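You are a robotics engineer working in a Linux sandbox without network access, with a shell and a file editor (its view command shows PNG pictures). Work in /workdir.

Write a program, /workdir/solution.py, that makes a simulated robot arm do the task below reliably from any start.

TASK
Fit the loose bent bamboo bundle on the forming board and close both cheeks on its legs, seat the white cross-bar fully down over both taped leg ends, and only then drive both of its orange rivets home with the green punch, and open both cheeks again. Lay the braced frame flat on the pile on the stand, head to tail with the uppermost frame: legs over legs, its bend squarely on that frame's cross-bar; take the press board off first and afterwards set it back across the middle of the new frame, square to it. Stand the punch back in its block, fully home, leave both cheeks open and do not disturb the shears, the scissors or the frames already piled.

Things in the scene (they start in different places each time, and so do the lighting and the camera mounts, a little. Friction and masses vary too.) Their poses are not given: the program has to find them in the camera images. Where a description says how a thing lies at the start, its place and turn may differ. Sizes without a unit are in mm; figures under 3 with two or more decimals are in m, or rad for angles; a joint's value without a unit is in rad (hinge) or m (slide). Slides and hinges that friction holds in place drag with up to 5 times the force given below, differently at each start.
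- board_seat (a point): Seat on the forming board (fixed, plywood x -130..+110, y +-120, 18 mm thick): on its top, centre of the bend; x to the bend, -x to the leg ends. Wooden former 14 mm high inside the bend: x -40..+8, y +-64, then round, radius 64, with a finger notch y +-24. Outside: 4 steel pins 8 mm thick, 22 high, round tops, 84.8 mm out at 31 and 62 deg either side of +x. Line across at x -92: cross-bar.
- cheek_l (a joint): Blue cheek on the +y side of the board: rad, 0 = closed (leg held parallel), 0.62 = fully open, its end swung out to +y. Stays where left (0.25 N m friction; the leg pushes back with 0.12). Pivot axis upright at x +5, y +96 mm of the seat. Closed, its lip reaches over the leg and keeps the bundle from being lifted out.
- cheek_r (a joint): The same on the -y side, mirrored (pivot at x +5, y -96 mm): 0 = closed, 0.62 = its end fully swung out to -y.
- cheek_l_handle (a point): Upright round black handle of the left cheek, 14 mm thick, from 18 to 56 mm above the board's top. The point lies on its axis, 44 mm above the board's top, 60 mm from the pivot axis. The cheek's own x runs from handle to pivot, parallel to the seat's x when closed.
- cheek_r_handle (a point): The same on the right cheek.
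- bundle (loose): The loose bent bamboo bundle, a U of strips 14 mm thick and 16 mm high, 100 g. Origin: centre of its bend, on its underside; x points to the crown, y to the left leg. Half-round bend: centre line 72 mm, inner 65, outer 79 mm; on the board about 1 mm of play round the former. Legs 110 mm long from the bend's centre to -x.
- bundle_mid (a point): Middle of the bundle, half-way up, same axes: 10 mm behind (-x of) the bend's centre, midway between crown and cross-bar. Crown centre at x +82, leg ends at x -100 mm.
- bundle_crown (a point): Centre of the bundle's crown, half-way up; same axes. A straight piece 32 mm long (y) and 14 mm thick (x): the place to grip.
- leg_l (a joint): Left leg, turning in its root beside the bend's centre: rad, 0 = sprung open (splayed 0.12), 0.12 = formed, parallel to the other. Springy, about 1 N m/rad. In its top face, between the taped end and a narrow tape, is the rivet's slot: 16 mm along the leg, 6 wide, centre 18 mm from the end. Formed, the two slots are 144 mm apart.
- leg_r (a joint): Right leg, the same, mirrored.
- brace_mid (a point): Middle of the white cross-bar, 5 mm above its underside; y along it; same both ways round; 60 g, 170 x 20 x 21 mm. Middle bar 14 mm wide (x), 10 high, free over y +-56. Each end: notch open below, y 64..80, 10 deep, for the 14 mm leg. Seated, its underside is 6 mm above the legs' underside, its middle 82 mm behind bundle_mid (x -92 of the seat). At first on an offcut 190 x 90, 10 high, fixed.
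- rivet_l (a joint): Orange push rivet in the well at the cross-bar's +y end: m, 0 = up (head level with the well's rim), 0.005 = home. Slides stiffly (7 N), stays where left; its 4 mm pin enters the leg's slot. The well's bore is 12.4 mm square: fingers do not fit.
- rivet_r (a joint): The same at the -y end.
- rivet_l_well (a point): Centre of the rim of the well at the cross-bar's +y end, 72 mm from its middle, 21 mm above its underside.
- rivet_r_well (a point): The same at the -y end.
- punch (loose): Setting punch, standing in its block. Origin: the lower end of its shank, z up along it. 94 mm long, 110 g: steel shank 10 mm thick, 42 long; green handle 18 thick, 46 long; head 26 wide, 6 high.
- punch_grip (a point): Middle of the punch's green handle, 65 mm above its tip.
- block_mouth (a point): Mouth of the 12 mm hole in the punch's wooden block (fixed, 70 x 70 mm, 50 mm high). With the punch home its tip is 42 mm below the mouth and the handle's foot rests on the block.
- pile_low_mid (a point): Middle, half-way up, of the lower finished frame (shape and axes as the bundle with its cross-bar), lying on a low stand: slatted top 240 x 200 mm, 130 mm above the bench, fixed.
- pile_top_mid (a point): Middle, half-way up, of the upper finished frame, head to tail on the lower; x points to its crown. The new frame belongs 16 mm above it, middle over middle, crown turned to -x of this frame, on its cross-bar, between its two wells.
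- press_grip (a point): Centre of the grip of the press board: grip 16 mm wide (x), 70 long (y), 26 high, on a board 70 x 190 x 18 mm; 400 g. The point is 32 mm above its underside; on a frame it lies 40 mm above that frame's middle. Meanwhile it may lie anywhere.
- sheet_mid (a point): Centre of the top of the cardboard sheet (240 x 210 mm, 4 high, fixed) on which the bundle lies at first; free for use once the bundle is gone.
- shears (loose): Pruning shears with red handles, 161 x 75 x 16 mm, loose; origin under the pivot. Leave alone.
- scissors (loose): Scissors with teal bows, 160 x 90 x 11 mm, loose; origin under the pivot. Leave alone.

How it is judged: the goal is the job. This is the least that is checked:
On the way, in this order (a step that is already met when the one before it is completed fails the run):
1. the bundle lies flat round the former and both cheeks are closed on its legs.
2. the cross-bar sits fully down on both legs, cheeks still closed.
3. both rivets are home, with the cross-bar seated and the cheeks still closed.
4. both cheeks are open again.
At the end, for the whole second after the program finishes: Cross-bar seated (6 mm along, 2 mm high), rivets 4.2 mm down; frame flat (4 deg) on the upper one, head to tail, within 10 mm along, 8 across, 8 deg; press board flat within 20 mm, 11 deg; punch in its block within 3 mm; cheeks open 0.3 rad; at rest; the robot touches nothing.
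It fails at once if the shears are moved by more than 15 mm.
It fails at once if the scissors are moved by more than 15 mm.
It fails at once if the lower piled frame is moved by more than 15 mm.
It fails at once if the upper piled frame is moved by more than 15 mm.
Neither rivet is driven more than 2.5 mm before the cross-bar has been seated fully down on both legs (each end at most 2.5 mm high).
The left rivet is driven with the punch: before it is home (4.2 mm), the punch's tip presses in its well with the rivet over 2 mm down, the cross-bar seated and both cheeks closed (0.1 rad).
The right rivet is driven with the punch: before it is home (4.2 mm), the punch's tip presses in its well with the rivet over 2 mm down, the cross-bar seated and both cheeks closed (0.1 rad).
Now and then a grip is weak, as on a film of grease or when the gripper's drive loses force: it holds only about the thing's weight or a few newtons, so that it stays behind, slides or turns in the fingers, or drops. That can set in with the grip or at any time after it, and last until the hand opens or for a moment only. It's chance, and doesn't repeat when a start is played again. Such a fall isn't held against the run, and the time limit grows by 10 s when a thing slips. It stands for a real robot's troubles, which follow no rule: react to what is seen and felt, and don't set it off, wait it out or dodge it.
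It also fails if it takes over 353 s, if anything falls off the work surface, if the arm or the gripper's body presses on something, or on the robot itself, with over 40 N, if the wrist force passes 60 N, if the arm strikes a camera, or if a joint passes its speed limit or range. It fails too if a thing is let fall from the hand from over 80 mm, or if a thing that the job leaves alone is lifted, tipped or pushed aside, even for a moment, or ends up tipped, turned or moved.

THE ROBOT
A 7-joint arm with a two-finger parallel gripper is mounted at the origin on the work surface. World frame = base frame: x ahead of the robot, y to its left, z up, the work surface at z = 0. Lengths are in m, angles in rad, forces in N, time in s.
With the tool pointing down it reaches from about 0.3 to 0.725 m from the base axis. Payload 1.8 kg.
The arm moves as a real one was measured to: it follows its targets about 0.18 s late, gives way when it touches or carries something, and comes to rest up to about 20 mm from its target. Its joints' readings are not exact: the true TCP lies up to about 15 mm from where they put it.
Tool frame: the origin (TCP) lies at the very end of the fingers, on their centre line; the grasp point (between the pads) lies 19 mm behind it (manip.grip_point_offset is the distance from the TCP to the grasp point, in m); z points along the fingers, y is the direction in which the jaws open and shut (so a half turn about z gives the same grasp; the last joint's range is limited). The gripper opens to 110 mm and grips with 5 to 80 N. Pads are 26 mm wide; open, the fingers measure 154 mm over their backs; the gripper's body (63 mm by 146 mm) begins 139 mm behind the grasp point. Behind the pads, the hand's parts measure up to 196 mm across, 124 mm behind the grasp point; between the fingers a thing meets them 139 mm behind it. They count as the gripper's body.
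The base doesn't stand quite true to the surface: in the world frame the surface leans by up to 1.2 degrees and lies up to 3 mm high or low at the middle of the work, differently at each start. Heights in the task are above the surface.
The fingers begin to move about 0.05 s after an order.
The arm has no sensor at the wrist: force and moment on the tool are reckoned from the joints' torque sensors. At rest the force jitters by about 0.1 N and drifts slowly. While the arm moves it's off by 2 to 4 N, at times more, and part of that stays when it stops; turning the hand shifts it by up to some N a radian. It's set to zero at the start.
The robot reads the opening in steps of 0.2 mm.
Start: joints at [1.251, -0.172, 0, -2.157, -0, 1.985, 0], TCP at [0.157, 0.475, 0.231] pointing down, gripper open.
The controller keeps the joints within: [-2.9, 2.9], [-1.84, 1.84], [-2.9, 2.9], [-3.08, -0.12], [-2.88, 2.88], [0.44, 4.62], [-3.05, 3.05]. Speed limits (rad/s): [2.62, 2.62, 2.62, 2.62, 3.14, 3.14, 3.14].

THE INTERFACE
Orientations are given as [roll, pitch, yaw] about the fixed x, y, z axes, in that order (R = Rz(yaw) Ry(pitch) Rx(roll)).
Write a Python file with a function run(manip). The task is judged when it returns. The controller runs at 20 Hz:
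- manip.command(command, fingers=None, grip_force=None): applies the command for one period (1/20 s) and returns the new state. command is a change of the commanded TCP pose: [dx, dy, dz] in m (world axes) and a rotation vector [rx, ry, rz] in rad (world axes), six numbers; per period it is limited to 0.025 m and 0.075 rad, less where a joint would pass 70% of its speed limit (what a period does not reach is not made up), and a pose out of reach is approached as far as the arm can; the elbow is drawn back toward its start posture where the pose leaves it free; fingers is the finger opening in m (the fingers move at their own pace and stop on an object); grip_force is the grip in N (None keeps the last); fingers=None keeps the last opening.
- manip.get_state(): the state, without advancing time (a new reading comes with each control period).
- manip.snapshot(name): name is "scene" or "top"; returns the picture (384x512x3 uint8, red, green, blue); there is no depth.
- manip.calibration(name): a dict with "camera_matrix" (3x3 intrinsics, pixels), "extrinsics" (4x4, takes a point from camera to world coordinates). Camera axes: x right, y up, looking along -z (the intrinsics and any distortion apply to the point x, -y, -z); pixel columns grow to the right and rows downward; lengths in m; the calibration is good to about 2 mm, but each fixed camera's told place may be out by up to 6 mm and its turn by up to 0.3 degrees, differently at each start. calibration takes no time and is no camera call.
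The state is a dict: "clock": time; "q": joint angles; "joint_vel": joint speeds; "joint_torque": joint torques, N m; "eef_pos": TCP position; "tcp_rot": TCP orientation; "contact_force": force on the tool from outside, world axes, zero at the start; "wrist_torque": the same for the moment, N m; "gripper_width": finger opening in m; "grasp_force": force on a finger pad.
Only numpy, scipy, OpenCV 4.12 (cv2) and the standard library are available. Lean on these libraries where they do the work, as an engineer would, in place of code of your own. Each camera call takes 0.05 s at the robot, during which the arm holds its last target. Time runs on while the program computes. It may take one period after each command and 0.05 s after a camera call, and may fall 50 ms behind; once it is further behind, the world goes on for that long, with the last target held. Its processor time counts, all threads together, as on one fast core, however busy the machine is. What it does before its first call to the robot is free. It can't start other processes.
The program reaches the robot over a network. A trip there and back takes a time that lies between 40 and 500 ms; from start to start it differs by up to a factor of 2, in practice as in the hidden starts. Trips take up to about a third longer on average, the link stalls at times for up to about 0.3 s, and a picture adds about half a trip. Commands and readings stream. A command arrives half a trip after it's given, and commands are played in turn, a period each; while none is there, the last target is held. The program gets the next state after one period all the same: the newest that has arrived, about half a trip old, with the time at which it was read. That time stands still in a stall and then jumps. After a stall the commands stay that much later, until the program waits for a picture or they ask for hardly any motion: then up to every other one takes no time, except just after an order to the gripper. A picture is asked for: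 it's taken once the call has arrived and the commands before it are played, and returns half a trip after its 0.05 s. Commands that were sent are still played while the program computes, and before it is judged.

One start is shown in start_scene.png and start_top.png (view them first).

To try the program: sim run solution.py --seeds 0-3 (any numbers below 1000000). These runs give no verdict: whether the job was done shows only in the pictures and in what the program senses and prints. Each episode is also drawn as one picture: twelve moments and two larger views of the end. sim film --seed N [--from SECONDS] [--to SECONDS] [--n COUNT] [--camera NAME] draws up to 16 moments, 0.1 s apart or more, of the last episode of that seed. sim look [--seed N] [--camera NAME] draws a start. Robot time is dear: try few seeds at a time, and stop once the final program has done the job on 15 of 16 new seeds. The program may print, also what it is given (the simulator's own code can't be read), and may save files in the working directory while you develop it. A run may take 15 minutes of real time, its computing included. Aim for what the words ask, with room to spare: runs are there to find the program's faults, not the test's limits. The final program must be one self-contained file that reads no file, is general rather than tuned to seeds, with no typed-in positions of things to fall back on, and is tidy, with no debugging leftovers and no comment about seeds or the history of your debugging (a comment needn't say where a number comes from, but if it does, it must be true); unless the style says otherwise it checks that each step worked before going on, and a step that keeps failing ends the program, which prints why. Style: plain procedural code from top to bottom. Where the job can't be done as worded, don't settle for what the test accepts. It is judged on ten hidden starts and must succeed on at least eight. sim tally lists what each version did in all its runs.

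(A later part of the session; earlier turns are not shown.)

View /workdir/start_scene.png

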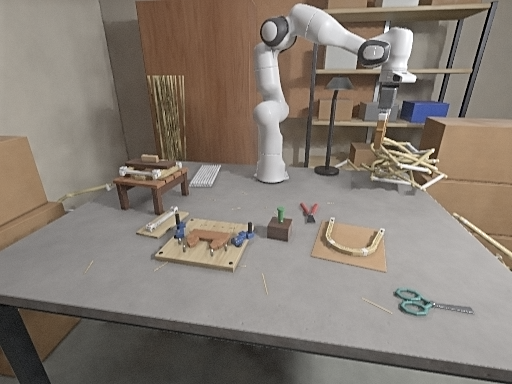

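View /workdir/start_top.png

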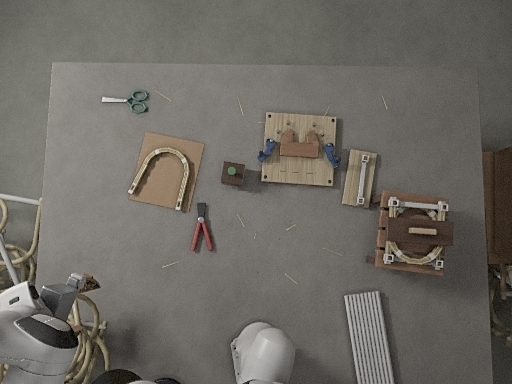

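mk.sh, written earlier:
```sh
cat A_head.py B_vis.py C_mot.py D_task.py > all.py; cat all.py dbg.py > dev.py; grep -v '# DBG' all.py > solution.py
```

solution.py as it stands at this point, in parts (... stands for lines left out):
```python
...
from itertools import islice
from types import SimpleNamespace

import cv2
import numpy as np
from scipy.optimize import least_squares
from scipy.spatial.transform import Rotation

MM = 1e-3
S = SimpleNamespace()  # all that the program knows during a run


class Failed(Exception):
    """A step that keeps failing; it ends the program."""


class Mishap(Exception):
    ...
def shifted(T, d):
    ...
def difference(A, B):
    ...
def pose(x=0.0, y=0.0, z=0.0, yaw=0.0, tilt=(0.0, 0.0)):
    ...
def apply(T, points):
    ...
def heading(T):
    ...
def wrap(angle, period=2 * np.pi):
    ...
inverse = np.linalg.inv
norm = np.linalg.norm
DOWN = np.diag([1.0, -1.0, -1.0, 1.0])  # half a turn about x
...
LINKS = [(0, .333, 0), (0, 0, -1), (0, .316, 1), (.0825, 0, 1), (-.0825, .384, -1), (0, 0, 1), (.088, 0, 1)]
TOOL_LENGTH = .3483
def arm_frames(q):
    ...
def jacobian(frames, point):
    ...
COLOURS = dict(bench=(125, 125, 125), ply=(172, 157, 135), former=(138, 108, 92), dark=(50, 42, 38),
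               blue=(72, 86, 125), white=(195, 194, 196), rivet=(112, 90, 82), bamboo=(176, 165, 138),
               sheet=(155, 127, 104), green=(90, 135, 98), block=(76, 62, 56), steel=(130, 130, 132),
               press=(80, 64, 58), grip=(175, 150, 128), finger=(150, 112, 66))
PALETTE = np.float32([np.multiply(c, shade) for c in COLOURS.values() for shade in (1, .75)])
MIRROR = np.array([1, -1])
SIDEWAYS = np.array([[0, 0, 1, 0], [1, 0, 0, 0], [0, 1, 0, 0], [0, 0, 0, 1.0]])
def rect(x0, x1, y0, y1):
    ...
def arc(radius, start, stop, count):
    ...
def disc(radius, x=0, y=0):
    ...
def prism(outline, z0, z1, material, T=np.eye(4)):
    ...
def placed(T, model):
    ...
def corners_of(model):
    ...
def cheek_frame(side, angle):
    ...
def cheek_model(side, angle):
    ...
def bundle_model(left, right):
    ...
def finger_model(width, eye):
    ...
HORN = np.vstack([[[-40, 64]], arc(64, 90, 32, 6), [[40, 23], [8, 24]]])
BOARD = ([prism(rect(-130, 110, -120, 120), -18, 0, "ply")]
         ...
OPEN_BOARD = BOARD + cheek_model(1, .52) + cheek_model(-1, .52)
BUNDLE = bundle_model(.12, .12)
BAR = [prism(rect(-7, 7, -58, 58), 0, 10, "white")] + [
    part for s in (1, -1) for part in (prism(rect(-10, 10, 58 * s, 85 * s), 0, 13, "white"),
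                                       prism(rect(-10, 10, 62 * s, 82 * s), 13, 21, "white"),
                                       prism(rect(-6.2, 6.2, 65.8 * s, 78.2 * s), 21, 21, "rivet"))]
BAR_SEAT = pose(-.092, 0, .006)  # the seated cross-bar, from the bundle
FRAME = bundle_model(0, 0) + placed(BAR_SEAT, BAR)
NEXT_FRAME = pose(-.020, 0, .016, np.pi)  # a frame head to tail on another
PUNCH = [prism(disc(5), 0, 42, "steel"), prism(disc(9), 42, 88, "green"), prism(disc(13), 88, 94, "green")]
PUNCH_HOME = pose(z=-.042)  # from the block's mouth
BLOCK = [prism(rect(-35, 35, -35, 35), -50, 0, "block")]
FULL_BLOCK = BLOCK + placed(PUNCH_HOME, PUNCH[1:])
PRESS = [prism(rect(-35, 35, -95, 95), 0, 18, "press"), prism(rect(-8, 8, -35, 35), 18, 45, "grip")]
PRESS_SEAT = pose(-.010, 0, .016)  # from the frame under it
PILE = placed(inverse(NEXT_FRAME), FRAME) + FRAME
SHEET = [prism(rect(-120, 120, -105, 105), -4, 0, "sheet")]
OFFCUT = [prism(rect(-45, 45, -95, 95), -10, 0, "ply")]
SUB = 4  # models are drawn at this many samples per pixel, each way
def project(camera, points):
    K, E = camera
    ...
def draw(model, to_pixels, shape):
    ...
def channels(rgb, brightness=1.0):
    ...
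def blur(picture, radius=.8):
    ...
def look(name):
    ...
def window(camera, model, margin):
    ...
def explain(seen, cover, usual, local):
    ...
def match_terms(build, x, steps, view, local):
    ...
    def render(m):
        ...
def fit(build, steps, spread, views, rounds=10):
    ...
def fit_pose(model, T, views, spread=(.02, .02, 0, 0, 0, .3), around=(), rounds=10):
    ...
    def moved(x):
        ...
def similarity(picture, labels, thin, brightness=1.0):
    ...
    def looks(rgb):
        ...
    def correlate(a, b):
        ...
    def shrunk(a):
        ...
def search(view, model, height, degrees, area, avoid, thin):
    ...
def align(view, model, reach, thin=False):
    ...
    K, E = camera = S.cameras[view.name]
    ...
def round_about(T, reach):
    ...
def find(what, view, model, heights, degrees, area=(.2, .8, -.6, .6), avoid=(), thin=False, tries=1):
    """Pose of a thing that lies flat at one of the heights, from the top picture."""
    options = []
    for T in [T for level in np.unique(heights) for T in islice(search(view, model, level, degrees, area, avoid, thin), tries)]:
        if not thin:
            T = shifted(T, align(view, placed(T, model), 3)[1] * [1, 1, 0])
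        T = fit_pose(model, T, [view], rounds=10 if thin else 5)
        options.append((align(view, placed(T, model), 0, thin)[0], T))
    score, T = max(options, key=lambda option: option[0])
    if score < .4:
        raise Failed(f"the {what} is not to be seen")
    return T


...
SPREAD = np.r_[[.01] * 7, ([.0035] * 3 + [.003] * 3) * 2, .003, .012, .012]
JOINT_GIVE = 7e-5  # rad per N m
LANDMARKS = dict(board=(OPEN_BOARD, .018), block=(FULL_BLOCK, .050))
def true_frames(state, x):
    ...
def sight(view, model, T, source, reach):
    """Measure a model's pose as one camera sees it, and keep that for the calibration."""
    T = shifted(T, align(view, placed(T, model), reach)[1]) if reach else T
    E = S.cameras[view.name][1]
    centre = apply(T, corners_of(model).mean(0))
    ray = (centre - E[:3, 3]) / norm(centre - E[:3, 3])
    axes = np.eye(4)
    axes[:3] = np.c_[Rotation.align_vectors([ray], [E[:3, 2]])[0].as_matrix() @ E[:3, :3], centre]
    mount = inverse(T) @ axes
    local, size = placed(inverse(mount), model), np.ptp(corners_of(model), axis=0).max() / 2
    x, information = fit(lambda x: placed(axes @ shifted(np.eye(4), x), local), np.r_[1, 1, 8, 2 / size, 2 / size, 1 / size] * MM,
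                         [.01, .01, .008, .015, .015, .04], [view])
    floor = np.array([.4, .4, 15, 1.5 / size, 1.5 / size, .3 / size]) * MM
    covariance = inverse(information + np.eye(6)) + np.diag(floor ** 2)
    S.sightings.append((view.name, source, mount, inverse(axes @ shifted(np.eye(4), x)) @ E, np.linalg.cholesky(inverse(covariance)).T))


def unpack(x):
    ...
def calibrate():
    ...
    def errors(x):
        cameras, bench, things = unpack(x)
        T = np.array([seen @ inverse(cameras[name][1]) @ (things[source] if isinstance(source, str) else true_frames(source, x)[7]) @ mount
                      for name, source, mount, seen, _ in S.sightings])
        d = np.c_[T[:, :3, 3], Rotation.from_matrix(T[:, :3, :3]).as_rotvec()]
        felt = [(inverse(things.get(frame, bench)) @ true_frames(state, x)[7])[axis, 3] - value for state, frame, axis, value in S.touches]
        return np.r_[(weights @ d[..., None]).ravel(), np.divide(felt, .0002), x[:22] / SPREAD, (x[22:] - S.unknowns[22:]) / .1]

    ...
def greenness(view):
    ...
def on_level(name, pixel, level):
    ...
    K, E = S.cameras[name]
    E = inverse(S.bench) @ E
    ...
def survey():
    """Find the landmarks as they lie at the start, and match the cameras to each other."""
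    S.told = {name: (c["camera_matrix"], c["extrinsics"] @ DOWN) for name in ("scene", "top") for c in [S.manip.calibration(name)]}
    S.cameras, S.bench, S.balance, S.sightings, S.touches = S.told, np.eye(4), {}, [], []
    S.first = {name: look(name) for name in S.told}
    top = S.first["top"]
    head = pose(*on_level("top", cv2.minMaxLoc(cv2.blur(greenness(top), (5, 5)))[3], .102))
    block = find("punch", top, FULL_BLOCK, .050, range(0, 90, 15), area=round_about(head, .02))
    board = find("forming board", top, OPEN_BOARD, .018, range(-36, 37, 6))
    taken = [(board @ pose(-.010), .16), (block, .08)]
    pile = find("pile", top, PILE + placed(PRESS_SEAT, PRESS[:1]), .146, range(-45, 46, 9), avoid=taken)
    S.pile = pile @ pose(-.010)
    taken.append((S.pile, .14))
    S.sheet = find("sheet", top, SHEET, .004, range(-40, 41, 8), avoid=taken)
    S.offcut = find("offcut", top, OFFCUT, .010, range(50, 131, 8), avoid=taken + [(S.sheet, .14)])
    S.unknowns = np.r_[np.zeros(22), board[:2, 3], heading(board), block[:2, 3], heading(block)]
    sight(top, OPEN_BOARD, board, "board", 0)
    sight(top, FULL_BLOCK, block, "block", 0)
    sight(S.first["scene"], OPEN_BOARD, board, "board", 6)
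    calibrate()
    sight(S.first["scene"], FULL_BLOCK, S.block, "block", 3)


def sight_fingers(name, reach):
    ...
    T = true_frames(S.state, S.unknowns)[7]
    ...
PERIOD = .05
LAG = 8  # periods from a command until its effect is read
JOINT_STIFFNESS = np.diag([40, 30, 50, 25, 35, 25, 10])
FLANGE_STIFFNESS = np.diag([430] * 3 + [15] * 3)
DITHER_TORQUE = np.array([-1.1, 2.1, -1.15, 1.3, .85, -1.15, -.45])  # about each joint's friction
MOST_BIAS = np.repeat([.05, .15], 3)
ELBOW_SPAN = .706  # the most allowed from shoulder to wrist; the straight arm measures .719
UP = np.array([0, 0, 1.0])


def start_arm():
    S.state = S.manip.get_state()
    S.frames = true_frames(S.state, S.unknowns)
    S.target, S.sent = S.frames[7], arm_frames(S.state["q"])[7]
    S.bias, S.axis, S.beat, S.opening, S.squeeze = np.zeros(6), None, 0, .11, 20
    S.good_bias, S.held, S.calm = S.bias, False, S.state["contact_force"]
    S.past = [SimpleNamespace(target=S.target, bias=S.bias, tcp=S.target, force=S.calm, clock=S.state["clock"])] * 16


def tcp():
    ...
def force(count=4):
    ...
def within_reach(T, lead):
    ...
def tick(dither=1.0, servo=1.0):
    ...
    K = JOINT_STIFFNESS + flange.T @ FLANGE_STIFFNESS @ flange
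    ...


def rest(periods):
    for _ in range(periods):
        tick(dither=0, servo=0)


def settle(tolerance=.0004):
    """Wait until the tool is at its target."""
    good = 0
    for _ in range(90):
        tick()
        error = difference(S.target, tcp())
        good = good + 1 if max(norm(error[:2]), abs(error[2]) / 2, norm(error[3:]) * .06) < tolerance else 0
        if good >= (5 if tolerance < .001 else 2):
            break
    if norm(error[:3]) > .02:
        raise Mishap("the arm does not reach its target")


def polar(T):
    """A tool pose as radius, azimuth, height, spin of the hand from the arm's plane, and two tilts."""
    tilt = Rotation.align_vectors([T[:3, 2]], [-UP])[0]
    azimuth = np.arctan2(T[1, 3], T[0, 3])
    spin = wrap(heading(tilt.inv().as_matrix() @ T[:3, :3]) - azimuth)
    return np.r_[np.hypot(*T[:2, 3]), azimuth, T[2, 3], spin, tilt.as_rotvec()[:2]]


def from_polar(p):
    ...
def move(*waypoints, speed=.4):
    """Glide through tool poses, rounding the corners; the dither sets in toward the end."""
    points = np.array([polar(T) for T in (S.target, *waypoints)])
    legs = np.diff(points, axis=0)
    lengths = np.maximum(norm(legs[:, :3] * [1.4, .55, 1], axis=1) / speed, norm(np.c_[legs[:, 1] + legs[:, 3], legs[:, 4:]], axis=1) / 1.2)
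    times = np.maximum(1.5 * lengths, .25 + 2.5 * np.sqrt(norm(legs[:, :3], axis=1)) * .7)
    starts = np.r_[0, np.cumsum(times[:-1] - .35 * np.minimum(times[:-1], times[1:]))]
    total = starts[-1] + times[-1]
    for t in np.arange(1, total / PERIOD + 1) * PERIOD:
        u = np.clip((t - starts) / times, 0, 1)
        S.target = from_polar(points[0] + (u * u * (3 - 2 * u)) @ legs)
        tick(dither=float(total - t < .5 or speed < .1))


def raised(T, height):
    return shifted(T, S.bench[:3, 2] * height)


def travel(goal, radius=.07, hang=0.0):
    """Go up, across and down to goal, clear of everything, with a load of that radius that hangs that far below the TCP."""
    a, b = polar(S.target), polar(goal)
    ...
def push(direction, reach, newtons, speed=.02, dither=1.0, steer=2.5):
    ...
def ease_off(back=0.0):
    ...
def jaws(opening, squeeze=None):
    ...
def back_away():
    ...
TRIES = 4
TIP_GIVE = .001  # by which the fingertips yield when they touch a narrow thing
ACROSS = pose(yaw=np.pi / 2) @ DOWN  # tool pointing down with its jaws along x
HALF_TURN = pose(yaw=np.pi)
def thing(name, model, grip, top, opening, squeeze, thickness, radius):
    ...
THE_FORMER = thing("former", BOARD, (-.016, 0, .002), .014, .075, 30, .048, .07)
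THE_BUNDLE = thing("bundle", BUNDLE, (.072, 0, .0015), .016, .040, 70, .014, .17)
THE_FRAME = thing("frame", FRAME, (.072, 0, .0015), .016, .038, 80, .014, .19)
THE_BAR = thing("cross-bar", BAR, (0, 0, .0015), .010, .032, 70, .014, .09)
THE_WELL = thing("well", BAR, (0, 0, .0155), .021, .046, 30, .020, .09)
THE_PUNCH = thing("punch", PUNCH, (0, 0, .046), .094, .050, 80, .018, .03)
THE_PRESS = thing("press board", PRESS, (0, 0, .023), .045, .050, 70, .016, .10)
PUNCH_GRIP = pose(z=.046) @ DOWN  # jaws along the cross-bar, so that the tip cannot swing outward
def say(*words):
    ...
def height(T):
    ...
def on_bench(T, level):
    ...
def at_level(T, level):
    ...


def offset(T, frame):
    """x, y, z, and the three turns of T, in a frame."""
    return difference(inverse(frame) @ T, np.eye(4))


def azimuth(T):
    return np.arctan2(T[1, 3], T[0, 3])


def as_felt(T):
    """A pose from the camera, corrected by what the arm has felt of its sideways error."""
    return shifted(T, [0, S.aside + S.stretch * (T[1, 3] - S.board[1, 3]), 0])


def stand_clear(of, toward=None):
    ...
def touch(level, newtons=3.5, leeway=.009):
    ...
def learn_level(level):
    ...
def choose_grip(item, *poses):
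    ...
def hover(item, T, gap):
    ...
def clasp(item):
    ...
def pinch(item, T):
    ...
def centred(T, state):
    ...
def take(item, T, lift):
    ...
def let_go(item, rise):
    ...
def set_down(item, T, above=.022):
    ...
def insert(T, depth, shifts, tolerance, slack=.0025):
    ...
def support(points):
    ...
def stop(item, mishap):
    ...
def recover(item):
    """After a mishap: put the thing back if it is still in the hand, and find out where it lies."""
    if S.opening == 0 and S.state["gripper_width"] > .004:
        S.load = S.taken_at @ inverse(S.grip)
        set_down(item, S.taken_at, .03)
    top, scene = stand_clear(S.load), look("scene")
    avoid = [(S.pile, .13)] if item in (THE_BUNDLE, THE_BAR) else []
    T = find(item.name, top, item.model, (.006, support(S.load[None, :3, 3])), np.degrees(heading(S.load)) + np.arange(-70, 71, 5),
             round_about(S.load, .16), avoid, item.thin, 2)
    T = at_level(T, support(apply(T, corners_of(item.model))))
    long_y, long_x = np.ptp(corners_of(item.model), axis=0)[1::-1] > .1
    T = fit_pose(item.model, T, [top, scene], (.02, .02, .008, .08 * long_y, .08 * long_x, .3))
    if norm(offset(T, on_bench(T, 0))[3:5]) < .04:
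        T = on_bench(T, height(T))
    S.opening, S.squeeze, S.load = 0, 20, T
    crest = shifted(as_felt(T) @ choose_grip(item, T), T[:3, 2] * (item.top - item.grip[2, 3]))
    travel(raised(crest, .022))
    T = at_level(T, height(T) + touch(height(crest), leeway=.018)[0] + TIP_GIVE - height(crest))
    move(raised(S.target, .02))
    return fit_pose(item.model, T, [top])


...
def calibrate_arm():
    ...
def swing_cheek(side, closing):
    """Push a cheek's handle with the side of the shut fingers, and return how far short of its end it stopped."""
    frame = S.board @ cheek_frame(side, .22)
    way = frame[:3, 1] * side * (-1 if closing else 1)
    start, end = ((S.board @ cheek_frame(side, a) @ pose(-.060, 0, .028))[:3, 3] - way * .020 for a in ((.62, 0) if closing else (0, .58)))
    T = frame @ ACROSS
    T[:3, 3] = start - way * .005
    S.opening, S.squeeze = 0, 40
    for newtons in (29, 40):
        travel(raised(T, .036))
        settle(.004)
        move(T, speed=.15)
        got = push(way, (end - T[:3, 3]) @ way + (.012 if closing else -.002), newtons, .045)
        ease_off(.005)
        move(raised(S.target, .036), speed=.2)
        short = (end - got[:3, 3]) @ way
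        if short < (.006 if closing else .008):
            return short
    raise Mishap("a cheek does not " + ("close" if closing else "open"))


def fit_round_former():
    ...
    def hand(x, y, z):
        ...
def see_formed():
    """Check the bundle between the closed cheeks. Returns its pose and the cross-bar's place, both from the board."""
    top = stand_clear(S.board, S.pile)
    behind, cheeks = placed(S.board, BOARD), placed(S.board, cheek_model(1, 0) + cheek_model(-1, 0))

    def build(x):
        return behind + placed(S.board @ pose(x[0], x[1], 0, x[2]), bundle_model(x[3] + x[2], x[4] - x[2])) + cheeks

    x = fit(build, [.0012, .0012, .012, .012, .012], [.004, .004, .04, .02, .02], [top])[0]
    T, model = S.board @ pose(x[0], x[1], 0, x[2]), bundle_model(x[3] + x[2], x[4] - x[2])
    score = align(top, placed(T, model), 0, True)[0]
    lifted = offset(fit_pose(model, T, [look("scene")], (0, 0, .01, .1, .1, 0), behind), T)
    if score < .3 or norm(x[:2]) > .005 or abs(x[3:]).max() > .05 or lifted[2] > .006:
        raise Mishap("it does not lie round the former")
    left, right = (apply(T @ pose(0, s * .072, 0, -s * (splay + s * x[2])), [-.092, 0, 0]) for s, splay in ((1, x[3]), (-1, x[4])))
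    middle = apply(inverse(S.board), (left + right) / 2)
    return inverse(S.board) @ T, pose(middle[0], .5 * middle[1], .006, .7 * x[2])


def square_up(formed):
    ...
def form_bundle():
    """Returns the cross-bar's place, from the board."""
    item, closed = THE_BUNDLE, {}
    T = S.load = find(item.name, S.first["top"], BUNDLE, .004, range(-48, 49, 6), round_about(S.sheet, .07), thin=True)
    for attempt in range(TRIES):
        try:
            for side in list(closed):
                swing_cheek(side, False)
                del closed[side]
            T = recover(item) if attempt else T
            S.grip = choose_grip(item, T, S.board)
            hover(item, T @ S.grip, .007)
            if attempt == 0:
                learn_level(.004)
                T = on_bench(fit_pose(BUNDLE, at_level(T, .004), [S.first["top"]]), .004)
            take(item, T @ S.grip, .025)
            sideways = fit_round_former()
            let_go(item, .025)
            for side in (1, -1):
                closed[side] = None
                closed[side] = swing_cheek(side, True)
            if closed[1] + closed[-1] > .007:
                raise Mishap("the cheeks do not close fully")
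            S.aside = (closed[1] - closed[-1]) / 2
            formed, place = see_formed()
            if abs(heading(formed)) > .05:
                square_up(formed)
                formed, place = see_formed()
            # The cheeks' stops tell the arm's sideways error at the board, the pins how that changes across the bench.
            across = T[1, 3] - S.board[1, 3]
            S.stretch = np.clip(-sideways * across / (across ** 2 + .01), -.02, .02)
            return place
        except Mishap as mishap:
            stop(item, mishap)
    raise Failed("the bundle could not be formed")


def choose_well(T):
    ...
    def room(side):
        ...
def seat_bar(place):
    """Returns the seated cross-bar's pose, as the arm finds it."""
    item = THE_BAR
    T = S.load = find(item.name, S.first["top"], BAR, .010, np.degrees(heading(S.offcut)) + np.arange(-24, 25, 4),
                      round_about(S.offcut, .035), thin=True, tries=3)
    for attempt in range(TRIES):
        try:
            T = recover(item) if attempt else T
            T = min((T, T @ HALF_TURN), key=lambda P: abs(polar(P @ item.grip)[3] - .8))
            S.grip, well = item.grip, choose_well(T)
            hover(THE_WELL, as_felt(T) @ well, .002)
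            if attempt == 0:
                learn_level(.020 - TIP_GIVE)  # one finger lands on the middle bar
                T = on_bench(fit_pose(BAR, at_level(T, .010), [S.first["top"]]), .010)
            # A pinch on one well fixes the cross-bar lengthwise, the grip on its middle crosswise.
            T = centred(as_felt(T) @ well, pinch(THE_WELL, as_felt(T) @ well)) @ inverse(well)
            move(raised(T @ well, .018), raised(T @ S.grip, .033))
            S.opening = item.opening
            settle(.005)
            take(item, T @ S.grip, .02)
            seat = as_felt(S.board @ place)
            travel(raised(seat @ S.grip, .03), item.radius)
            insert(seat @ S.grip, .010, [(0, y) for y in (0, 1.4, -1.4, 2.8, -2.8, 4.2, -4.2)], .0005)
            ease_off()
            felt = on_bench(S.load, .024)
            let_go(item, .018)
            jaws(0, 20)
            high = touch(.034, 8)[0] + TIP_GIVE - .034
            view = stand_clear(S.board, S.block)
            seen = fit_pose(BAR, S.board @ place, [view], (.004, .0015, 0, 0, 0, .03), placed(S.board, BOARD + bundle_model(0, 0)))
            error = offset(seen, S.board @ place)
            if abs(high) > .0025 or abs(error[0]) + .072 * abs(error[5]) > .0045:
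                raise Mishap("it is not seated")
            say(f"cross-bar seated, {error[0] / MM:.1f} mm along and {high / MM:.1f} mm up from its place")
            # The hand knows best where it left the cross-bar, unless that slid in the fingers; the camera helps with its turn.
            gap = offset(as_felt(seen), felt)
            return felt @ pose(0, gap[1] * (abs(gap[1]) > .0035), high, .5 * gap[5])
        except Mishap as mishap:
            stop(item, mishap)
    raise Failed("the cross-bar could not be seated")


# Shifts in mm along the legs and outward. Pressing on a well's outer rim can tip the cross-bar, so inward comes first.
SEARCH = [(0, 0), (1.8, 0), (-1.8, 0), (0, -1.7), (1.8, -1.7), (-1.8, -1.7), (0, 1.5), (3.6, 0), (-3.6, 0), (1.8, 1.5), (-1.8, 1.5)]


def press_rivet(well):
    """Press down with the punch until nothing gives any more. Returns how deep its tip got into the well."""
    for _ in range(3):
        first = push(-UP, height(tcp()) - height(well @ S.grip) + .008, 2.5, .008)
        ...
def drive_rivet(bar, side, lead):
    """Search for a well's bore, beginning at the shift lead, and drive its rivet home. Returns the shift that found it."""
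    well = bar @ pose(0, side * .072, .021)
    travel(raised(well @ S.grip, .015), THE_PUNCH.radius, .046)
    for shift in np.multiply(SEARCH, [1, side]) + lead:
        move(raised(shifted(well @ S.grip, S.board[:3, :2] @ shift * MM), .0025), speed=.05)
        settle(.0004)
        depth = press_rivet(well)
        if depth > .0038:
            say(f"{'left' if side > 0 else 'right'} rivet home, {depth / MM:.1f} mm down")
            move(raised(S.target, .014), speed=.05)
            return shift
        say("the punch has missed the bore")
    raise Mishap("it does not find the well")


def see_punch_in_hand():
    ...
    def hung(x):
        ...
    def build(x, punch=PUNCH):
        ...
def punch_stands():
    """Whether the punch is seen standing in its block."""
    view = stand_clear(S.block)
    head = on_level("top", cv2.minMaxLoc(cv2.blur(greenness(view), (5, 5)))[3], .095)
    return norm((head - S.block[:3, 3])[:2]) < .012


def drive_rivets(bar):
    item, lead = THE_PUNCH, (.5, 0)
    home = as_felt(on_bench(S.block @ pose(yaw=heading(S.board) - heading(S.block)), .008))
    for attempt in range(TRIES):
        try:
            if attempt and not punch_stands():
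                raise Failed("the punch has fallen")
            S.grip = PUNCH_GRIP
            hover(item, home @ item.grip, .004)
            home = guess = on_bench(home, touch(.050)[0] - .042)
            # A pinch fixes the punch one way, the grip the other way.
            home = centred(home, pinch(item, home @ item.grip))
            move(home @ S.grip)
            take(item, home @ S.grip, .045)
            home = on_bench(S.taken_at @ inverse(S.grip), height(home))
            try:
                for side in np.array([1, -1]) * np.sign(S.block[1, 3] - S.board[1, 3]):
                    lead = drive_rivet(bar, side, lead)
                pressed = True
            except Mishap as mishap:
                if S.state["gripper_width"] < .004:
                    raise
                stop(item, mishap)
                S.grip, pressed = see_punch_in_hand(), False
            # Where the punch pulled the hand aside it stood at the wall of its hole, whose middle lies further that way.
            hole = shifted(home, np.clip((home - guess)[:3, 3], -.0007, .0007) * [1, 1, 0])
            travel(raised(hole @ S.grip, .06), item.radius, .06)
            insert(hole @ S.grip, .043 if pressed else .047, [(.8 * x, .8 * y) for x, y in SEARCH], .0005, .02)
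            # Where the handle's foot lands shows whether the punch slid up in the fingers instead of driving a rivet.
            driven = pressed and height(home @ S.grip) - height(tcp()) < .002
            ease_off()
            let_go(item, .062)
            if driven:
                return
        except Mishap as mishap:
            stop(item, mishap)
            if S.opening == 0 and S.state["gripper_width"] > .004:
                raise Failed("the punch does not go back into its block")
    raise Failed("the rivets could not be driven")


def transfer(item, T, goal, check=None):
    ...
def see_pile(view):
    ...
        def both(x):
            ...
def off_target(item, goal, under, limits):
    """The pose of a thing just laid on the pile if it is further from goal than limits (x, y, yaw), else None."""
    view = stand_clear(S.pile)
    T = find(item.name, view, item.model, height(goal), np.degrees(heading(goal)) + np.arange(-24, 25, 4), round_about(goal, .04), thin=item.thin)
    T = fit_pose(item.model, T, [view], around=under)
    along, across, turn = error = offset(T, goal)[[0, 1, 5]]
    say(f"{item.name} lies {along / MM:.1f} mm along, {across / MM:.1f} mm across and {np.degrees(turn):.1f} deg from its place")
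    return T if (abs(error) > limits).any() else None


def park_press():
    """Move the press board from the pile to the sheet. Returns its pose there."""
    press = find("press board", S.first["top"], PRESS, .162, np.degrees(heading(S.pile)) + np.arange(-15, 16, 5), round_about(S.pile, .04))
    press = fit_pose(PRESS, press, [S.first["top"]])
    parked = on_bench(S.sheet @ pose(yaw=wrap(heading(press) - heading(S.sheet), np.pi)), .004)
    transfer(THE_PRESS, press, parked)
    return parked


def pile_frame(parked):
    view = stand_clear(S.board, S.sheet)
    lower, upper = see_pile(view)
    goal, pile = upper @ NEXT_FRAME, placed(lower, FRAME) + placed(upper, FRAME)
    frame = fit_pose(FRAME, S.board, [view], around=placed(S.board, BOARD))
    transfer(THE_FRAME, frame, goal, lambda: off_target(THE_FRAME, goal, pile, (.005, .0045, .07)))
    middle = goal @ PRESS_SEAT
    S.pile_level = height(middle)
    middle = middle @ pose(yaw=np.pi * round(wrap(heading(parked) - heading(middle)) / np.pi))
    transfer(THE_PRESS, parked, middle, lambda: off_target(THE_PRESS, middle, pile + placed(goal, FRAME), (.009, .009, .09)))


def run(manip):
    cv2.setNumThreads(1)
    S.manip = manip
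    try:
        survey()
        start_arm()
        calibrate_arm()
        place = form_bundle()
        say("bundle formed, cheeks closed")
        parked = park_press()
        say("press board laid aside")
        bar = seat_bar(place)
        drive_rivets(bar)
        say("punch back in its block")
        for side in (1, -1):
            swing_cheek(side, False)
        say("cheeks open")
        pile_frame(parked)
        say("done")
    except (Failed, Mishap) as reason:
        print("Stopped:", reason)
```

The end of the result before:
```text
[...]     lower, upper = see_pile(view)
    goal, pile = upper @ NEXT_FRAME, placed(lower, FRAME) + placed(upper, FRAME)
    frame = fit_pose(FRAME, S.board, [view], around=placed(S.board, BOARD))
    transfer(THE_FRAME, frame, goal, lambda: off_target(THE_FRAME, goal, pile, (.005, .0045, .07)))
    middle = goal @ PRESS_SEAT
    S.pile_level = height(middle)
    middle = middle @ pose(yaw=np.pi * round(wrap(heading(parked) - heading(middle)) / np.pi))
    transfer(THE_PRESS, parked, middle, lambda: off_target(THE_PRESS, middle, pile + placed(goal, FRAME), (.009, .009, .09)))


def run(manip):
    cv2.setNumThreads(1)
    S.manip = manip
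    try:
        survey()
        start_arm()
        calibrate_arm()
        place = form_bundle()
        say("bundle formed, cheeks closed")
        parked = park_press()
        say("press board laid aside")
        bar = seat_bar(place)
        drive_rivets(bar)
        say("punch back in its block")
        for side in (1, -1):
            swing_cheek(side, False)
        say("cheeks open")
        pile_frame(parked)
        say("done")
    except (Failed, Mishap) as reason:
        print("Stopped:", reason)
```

```bash
cd /workdir && python3 - <<'E'
def sub(s,a,b):
    assert a in s,a
    return s.replace(a,b)
s=open('A_head.py').read()
s=sub(s,'''def wrap(''','''def azimuth(T):
    return np.arctan2(T[1, 3], T[0, 3])


def wrap(''')
s=sub(s,'''S = SimpleNamespace()  # all that the program knows during a run''','''S = SimpleNamespace()  # all that the program knows during a run''')
open('A_head.py','w').write(s)
s=open('C_mot.py').read()
s=sub(s,'''    azimuth = np.arctan2(T[1, 3], T[0, 3])
    spin = wrap(heading(tilt.inv().as_matrix() @ T[:3, :3]) - azimuth)
    return np.r_[np.hypot(*T[:2, 3]), azimuth,''','''    spin = wrap(heading(tilt.inv().as_matrix() @ T[:3, :3]) - azimuth(T))
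    return np.r_[np.hypot(*T[:2, 3]), azimuth(T),''')
s=sub(s,'''    lengths = np.maximum(norm(legs[:, :3] * [1.4, .55, 1], axis=1) / speed, norm(np.c_[legs[:, 1] + legs[:, 3], legs[:, 4:]], axis=1) / 1.2)
    times = np.maximum(1.5 * lengths, .25 + 2.5 * np.sqrt(norm(legs[:, :3], axis=1)) * .7)
''','''    ways, turns = norm(legs[:, :3] * [1.4, .55, 1], axis=1), norm(np.c_[legs[:, 1] + legs[:, 3], legs[:, 4:]], axis=1)
    times = np.maximum(1.5 * np.maximum(ways / speed, turns / 1.2), .25 + 1.75 * np.sqrt(norm(legs[:, :3], axis=1)))
''')
s=sub(s,'''def raised(T, height):
    return shifted(T, S.bench[:3, 2] * height)''','''def raised(T, rise):
    return shifted(T, S.bench[:3, 2] * rise)''')
s=sub(s,"def settle(tolerance=.0004):","def settle(tolerance):")
s=sub(s,'''def start_arm():
''','''def start_arm():
    """Target: where the true TCP shall be. Sent: the commanded pose. Bias: what the command needs to get there."""
''')
open('C_mot.py','w').write(s)
s=open('B_vis.py').read()
s=sub(s,'''(things[source] if isinstance(source, str) else true_frames(source, x)[7]) @ mount
                      for name,''','''carrier(source) @ mount
                      for name,''')
s=sub(s,'''        cameras, bench, things = unpack(x)
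        T = np.array([seen @ inverse(cameras[name][1]) @ carrier(source) @ mount
                      for name, source, mount, seen, _ in S.sightings])
''','''        cameras, bench, things = unpack(x)
        carriers = [things[s[1]] if isinstance(s[1], str) else true_frames(s[1], x)[7] for s in S.sightings]
        T = np.array([seen @ inverse(cameras[name][1]) @ carrier @ mount
                      for (name, _, mount, seen, _), carrier in zip(S.sightings, carriers)])
''')
s=sub(s,"[axis, 3] - value for state,","[axis, 3] - value\n                for state,")
s=sub(s,'''    S.sightings.append((view.name, source, mount, inverse(axes @ shifted(np.eye(4), x)) @ E, np.linalg.cholesky(inverse(covariance)).T))''','''    seen = inverse(axes @ shifted(np.eye(4), x)) @ E
    S.sightings.append((view.name, source, mount, seen, np.linalg.cholesky(inverse(covariance)).T))''')
s=sub(s,'''    S.told = {name: (c["camera_matrix"], c["extrinsics"] @ DOWN) for name in ("scene", "top") for c in [S.manip.calibration(name)]}''','''    told = {name: S.manip.calibration(name) for name in ("scene", "top")}
    S.told = {name: (c["camera_matrix"], c["extrinsics"] @ DOWN) for name, c in told.items()}''')
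s=sub(s,'''    for T in [T for level in np.unique(heights) for T in islice(search(view, model, level, degrees, area, avoid, thin), tries)]:
''','''    searches = [search(view, model, level, degrees, area, avoid, thin) for level in np.unique(heights)]
    for T in [T for found in searches for T in islice(found, tries)]:
''')
open('B_vis.py','w').write(s)
s=open('D_task.py').read()
s=sub(s,'''def azimuth(T):
    return np.arctan2(T[1, 3], T[0, 3])


''','')
s=sub(s,"if depth > .0038:","if depth > .0042:")
s=sub(s,"item, closed = THE_BUNDLE, {}","item, swung = THE_BUNDLE, []")
s=sub(s,'''            for side in list(closed):
                swing_cheek(side, False)
                del closed[side]
''','''            while swung:
                swing_cheek(swung[-1], False)
                swung.pop()
''')
s=sub(s,'''            for side in (1, -1):
                closed[side] = None
                closed[side] = swing_cheek(side, True)
            if closed[1] + closed[-1] > .007:
                raise Mishap("the cheeks do not close fully")
            S.aside = (closed[1] - closed[-1]) / 2
''','''            swung.append(1)
            left = swing_cheek(1, True)
            swung.append(-1)
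            right = swing_cheek(-1, True)
            if left + right > .007:
                raise Mishap("the cheeks do not close fully")
            # The cheeks' stops tell the arm's sideways error at the board, the pins how that changes across the bench.
            across = T[1, 3] - S.board[1, 3]
            S.aside, S.stretch = (left - right) / 2, np.clip(-sideways * across / (across ** 2 + .01), -.02, .02)
''')
s=sub(s,'''            # The cheeks' stops tell the arm's sideways error at the board, the pins how that changes across the bench.
            across = T[1, 3] - S.board[1, 3]
            S.stretch = np.clip(-sideways * across / (across ** 2 + .01), -.02, .02)
''','''            say(f"bundle formed, {np.degrees(heading(formed)):.1f} deg from square; cheeks closed")
''')
s=sub(s,'''        say("bundle formed, cheeks closed")
''','')
s=sub(s,'''    """Returns the cross-bar's place, from the board."""''','''    """Fit the bundle round the former and close the cheeks. Returns the cross-bar's place, from the board."""''')
s=sub(s,'''    """Returns the seated cross-bar's pose, as the arm finds it."""''','''    """Seat the cross-bar on the legs. Returns its pose, as the arm finds it."""''')
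s=sub(s,'''def drive_rivets(bar):
''','''def drive_rivets(bar):
    """Fetch the punch, drive both rivets and stand it back in its block."""
''')
s=sub(s,'''def pile_frame(parked):
''','''def pile_frame(parked):
    """Lay the frame on the pile, and the parked press board on the frame."""
''')
s=sub(s,'''    T = find(item.name, view, item.model, height(goal), np.degrees(heading(goal)) + np.arange(-24, 25, 4), round_about(goal, .04), thin=item.thin)''','''    T = find(item.name, view, item.model, height(goal), turns_about(goal, 24, 4), round_about(goal, .04), thin=item.thin)''')
s=sub(s,"np.degrees(heading(S.pile)) + np.arange(-15, 16, 5)","turns_about(S.pile, 15, 5)")
s=sub(s,"np.degrees(heading(S.offcut)) + np.arange(-24, 25, 4)","turns_about(S.offcut, 24, 4)")
s=sub(s,"np.degrees(heading(S.load)) + np.arange(-70, 71, 5)","turns_about(S.load, 70, 5)")
s=sub(s,'''    start, end = ((S.board @ cheek_frame(side, a) @ pose(-.060, 0, .028))[:3, 3] - way * .020 for a in ((.62, 0) if closing else (0, .58)))''','''    start, end = (apply(S.board @ cheek_frame(side, angle), [-.060, 0, .028]) - way * .020
                  for angle in ((.62, 0) if closing else (0, .58)))''')
s=sub(s,'''[-.092, 0, 0]) for s, splay in''','''[-.092, 0, 0])
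                   for s, splay in''')
s=sub(s,"(0, 1.5), (3.6, 0),","(0, 1.5),\n          (3.6, 0),")
s=sub(s,'''[view], (.004, .0015, 0, 0, 0, .03), placed(''','''[view], (.004, .0015, 0, 0, 0, .03),
                            placed(''')
open('D_task.py','w').write(s)
s=open('B_vis.py').read()
s=sub(s,'''def find(''','''def turns_about(T, reach, step):
    return np.degrees(heading(T)) + np.arange(-reach, reach + 1, step)


def find(''')
open('B_vis.py','w').write(s)
E
sh mk.sh; awk 'length>130{print FNR": "$0}' solution.py; python3 - <<'E'
import ast,re
src=open('/workdir/solution.py').read();t=ast.parse(src)
names=[n.name for n in t.body if isinstance(n,(ast.FunctionDef,ast.ClassDef))]+[x.id for n in t.body if isinstance(n,ast.Assign) for x in n.targets if isinstance(x,ast.Name)]
print('unused',[n for n in names if len(re.findall(r'\b'+n+r'\b',src))<2],[a for a in set(re.findall(r'\bS\.(\w+)',src)) if len(re.findall(r'S\.'+a+r'\b',src))<2],len(src.splitlines()))
print([c for c in re.findall(r'(\w+)=\(\d+, \d+, \d+\)',src) if '"%s"'%c not in src])
E
time sim run solution.py --seeds 100-103
```

```text
369:     scores = np.array([similarity(picture, draw(placed(pose(yaw=yaw), model), lambda p: (p[:, :2] * MIRROR / cell + n + .5) * 3 - .5,
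879:     """Lower the held thing, slowly at first, into its place at the tool pose T; if it is stopped short, try a little to the side."""
unused [] [] 1319
[]
seed 100: ran (121.14 s, 4.03 s of it while the program computed)
  peaks (forces smoothed over 0.04 s; joint_speed as a share of its limit): {'wrist_N': 35.14, 'joint_speed': 0.46}
  printed:
     80.0 s: bundle formed, 1.6 deg from square; cheeks closed
     97.7 s: press board laid aside
    114.9 s: cross-bar: it has slipped out of the fingers
    Stopped: the cross-bar is not to be seen
seed 101: ran (344.26 s, 7.05 s of it while the program computed)
  peaks (forces smoothed over 0.04 s; joint_speed as a share of its limit): {'wrist_N': 48.39, 'joint_speed': 0.49}
  printed:
     40.9 s: bundle: it has slipped out of the fingers
    100.5 s: bundle formed, 1.0 deg from square; cheeks closed
    120.7 s: press board laid aside
    132.8 s: well: the grip is not firm
    160.4 s: cross-bar: it is not seated
    200.0 s: cross-bar seated, 0.1 mm along and -1.6 mm up from its place
    224.4 s: left rivet home, 5.2 mm down
    235.7 s: the punch has missed the bore
    245.8 s: the punch has missed the bore
    261.8 s: the punch has missed the bore
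    269.0 s: right rivet home, 4.7 mm down
    282.2 s: punch back in its block
    297.2 s: cheeks open
    319.5 s: frame lies 0.2 mm along, -3.7 mm across and 1.0 deg from its place
    342.4 s: press board lies -0.2 mm along, 0.0 mm across and 0.2 deg from its place
    342.4 s: done
seed 102: ran (264.12 s, 4.93 s of it while the program computed)
  peaks (forces smoothed over 0.04 s; joint_speed as a share of its limit): {'wrist_N': 37.65, 'joint_speed': 0.47}
  printed:
     89.8 s: bundle formed, 0.4 deg from square; cheeks closed
    108.5 s: press board laid aside
    121.0 s: well: the grip is not firm
    147.4 s: cross-bar seated, -1.3 mm along and 0.1 mm up from its place
    157.7 s: punch: the grip is not firm
    176.1 s: left rivet home, 5.1 mm down
    187.6 s: right rivet home, 5.2 mm down
    201.0 s: punch back in its block
    217.0 s: cheeks open
    239.4 s: frame lies 2.8 mm along, 1.7 mm across and 0.2 deg from its place
    262.2 s: press board lies 1.3 mm along, -2.1 mm across and 0.0 deg from its place
    262.2 s: done
seed 103: ran (267.55 s, 5.4 s of it while the program computed)
  peaks (forces smoothed over 0.04 s; joint_speed as a share of its limit): {'wrist_N': 41.43, 'joint_speed': 0.49}
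  printed:
     79.9 s: bundle formed, -0.9 deg from square; cheeks closed
     98.5 s: press board laid aside
    135.4 s: cross-bar seated, -2.6 mm along and 1.1 mm up from its place
    163.7 s: right rivet home, 5.9 mm down
    176.7 s: left rivet home, 5.9 mm down
    190.5 s: punch back in its block
    206.4 s: cheeks open
    229.3 s: frame lies -2.5 mm along, -6.0 mm across and 0.7 deg from its place
    245.7 s: frame lies -1.2 mm along, -0.6 mm across and 0.5 deg from its place
    265.4 s: press board lies -0.5 mm along, -0.6 mm across and 0.2 deg from its place
    265.4 s: done
seed 100 drawn, picture: /workdir/pics/film_51_100.png
seed 101 drawn, picture: /workdir/pics/film_51_101.png
seed 102 drawn, picture: /workdir/pics/film_51_102.png
seed 103 drawn, picture: /workdir/pics/film_51_103.png
4 run

real	10m44.380s
user	0m0.043s
sys	0m0.004s
```

View /workdir/pics/film_51_100.png

```bash
cd /workdir && sim film --seed 100 --from 112 --to 116.5 --n 16 --camera scene; sim film --seed 101 --from 156 --to 162 --n 2 --camera top;  sim film --seed 101 --from 234 --to 244.5 --n 2 --camera scene
```

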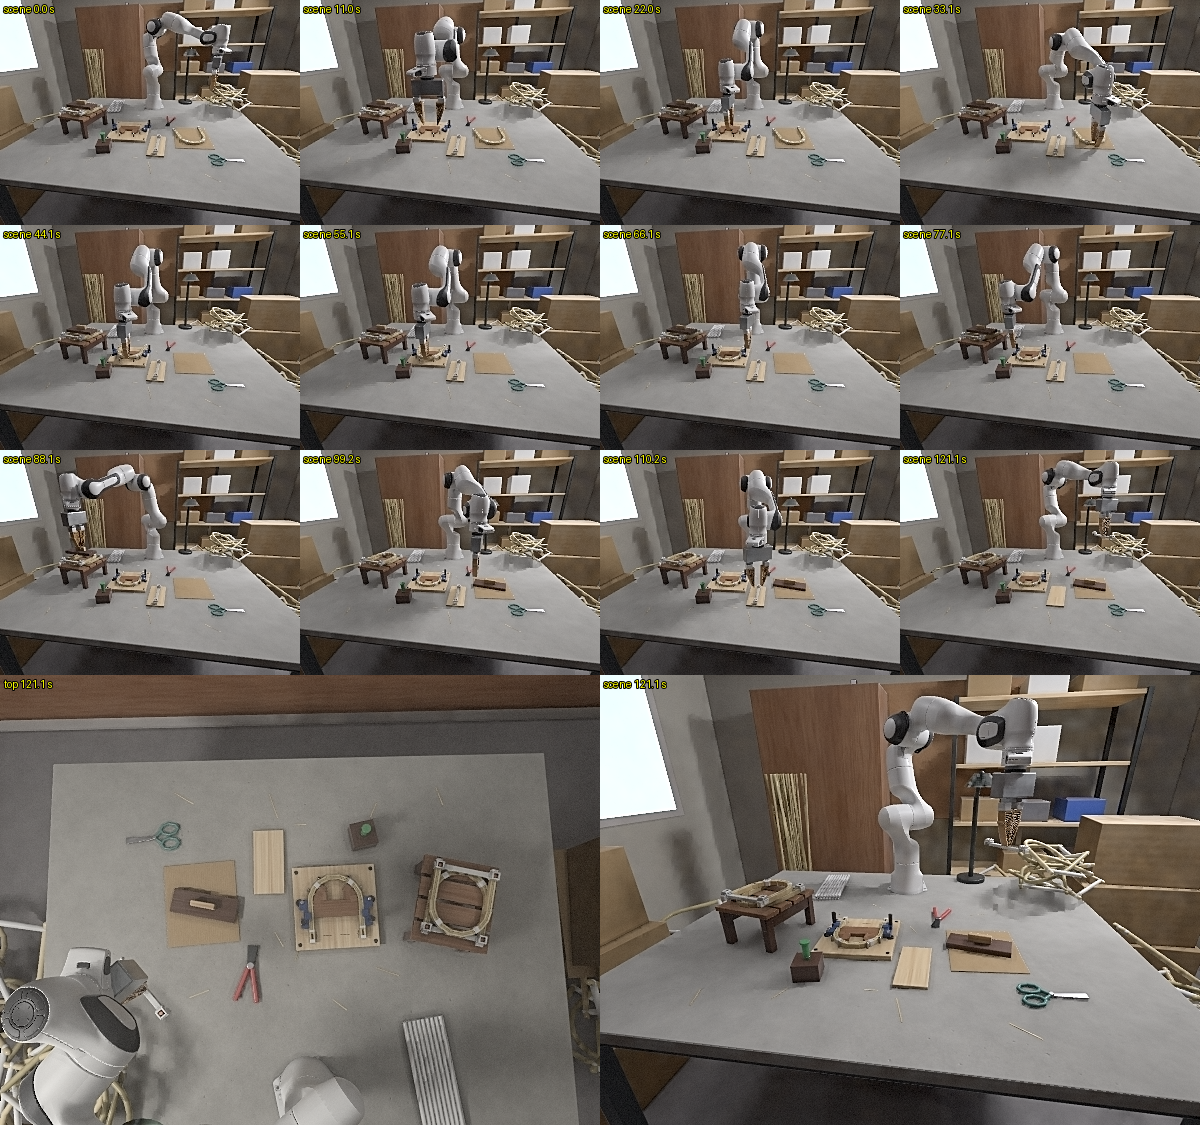

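```text
picture: /workdir/pics/part_8_100.png
picture: /workdir/pics/part_9_101.png
picture: /workdir/pics/part_10_101.png
```

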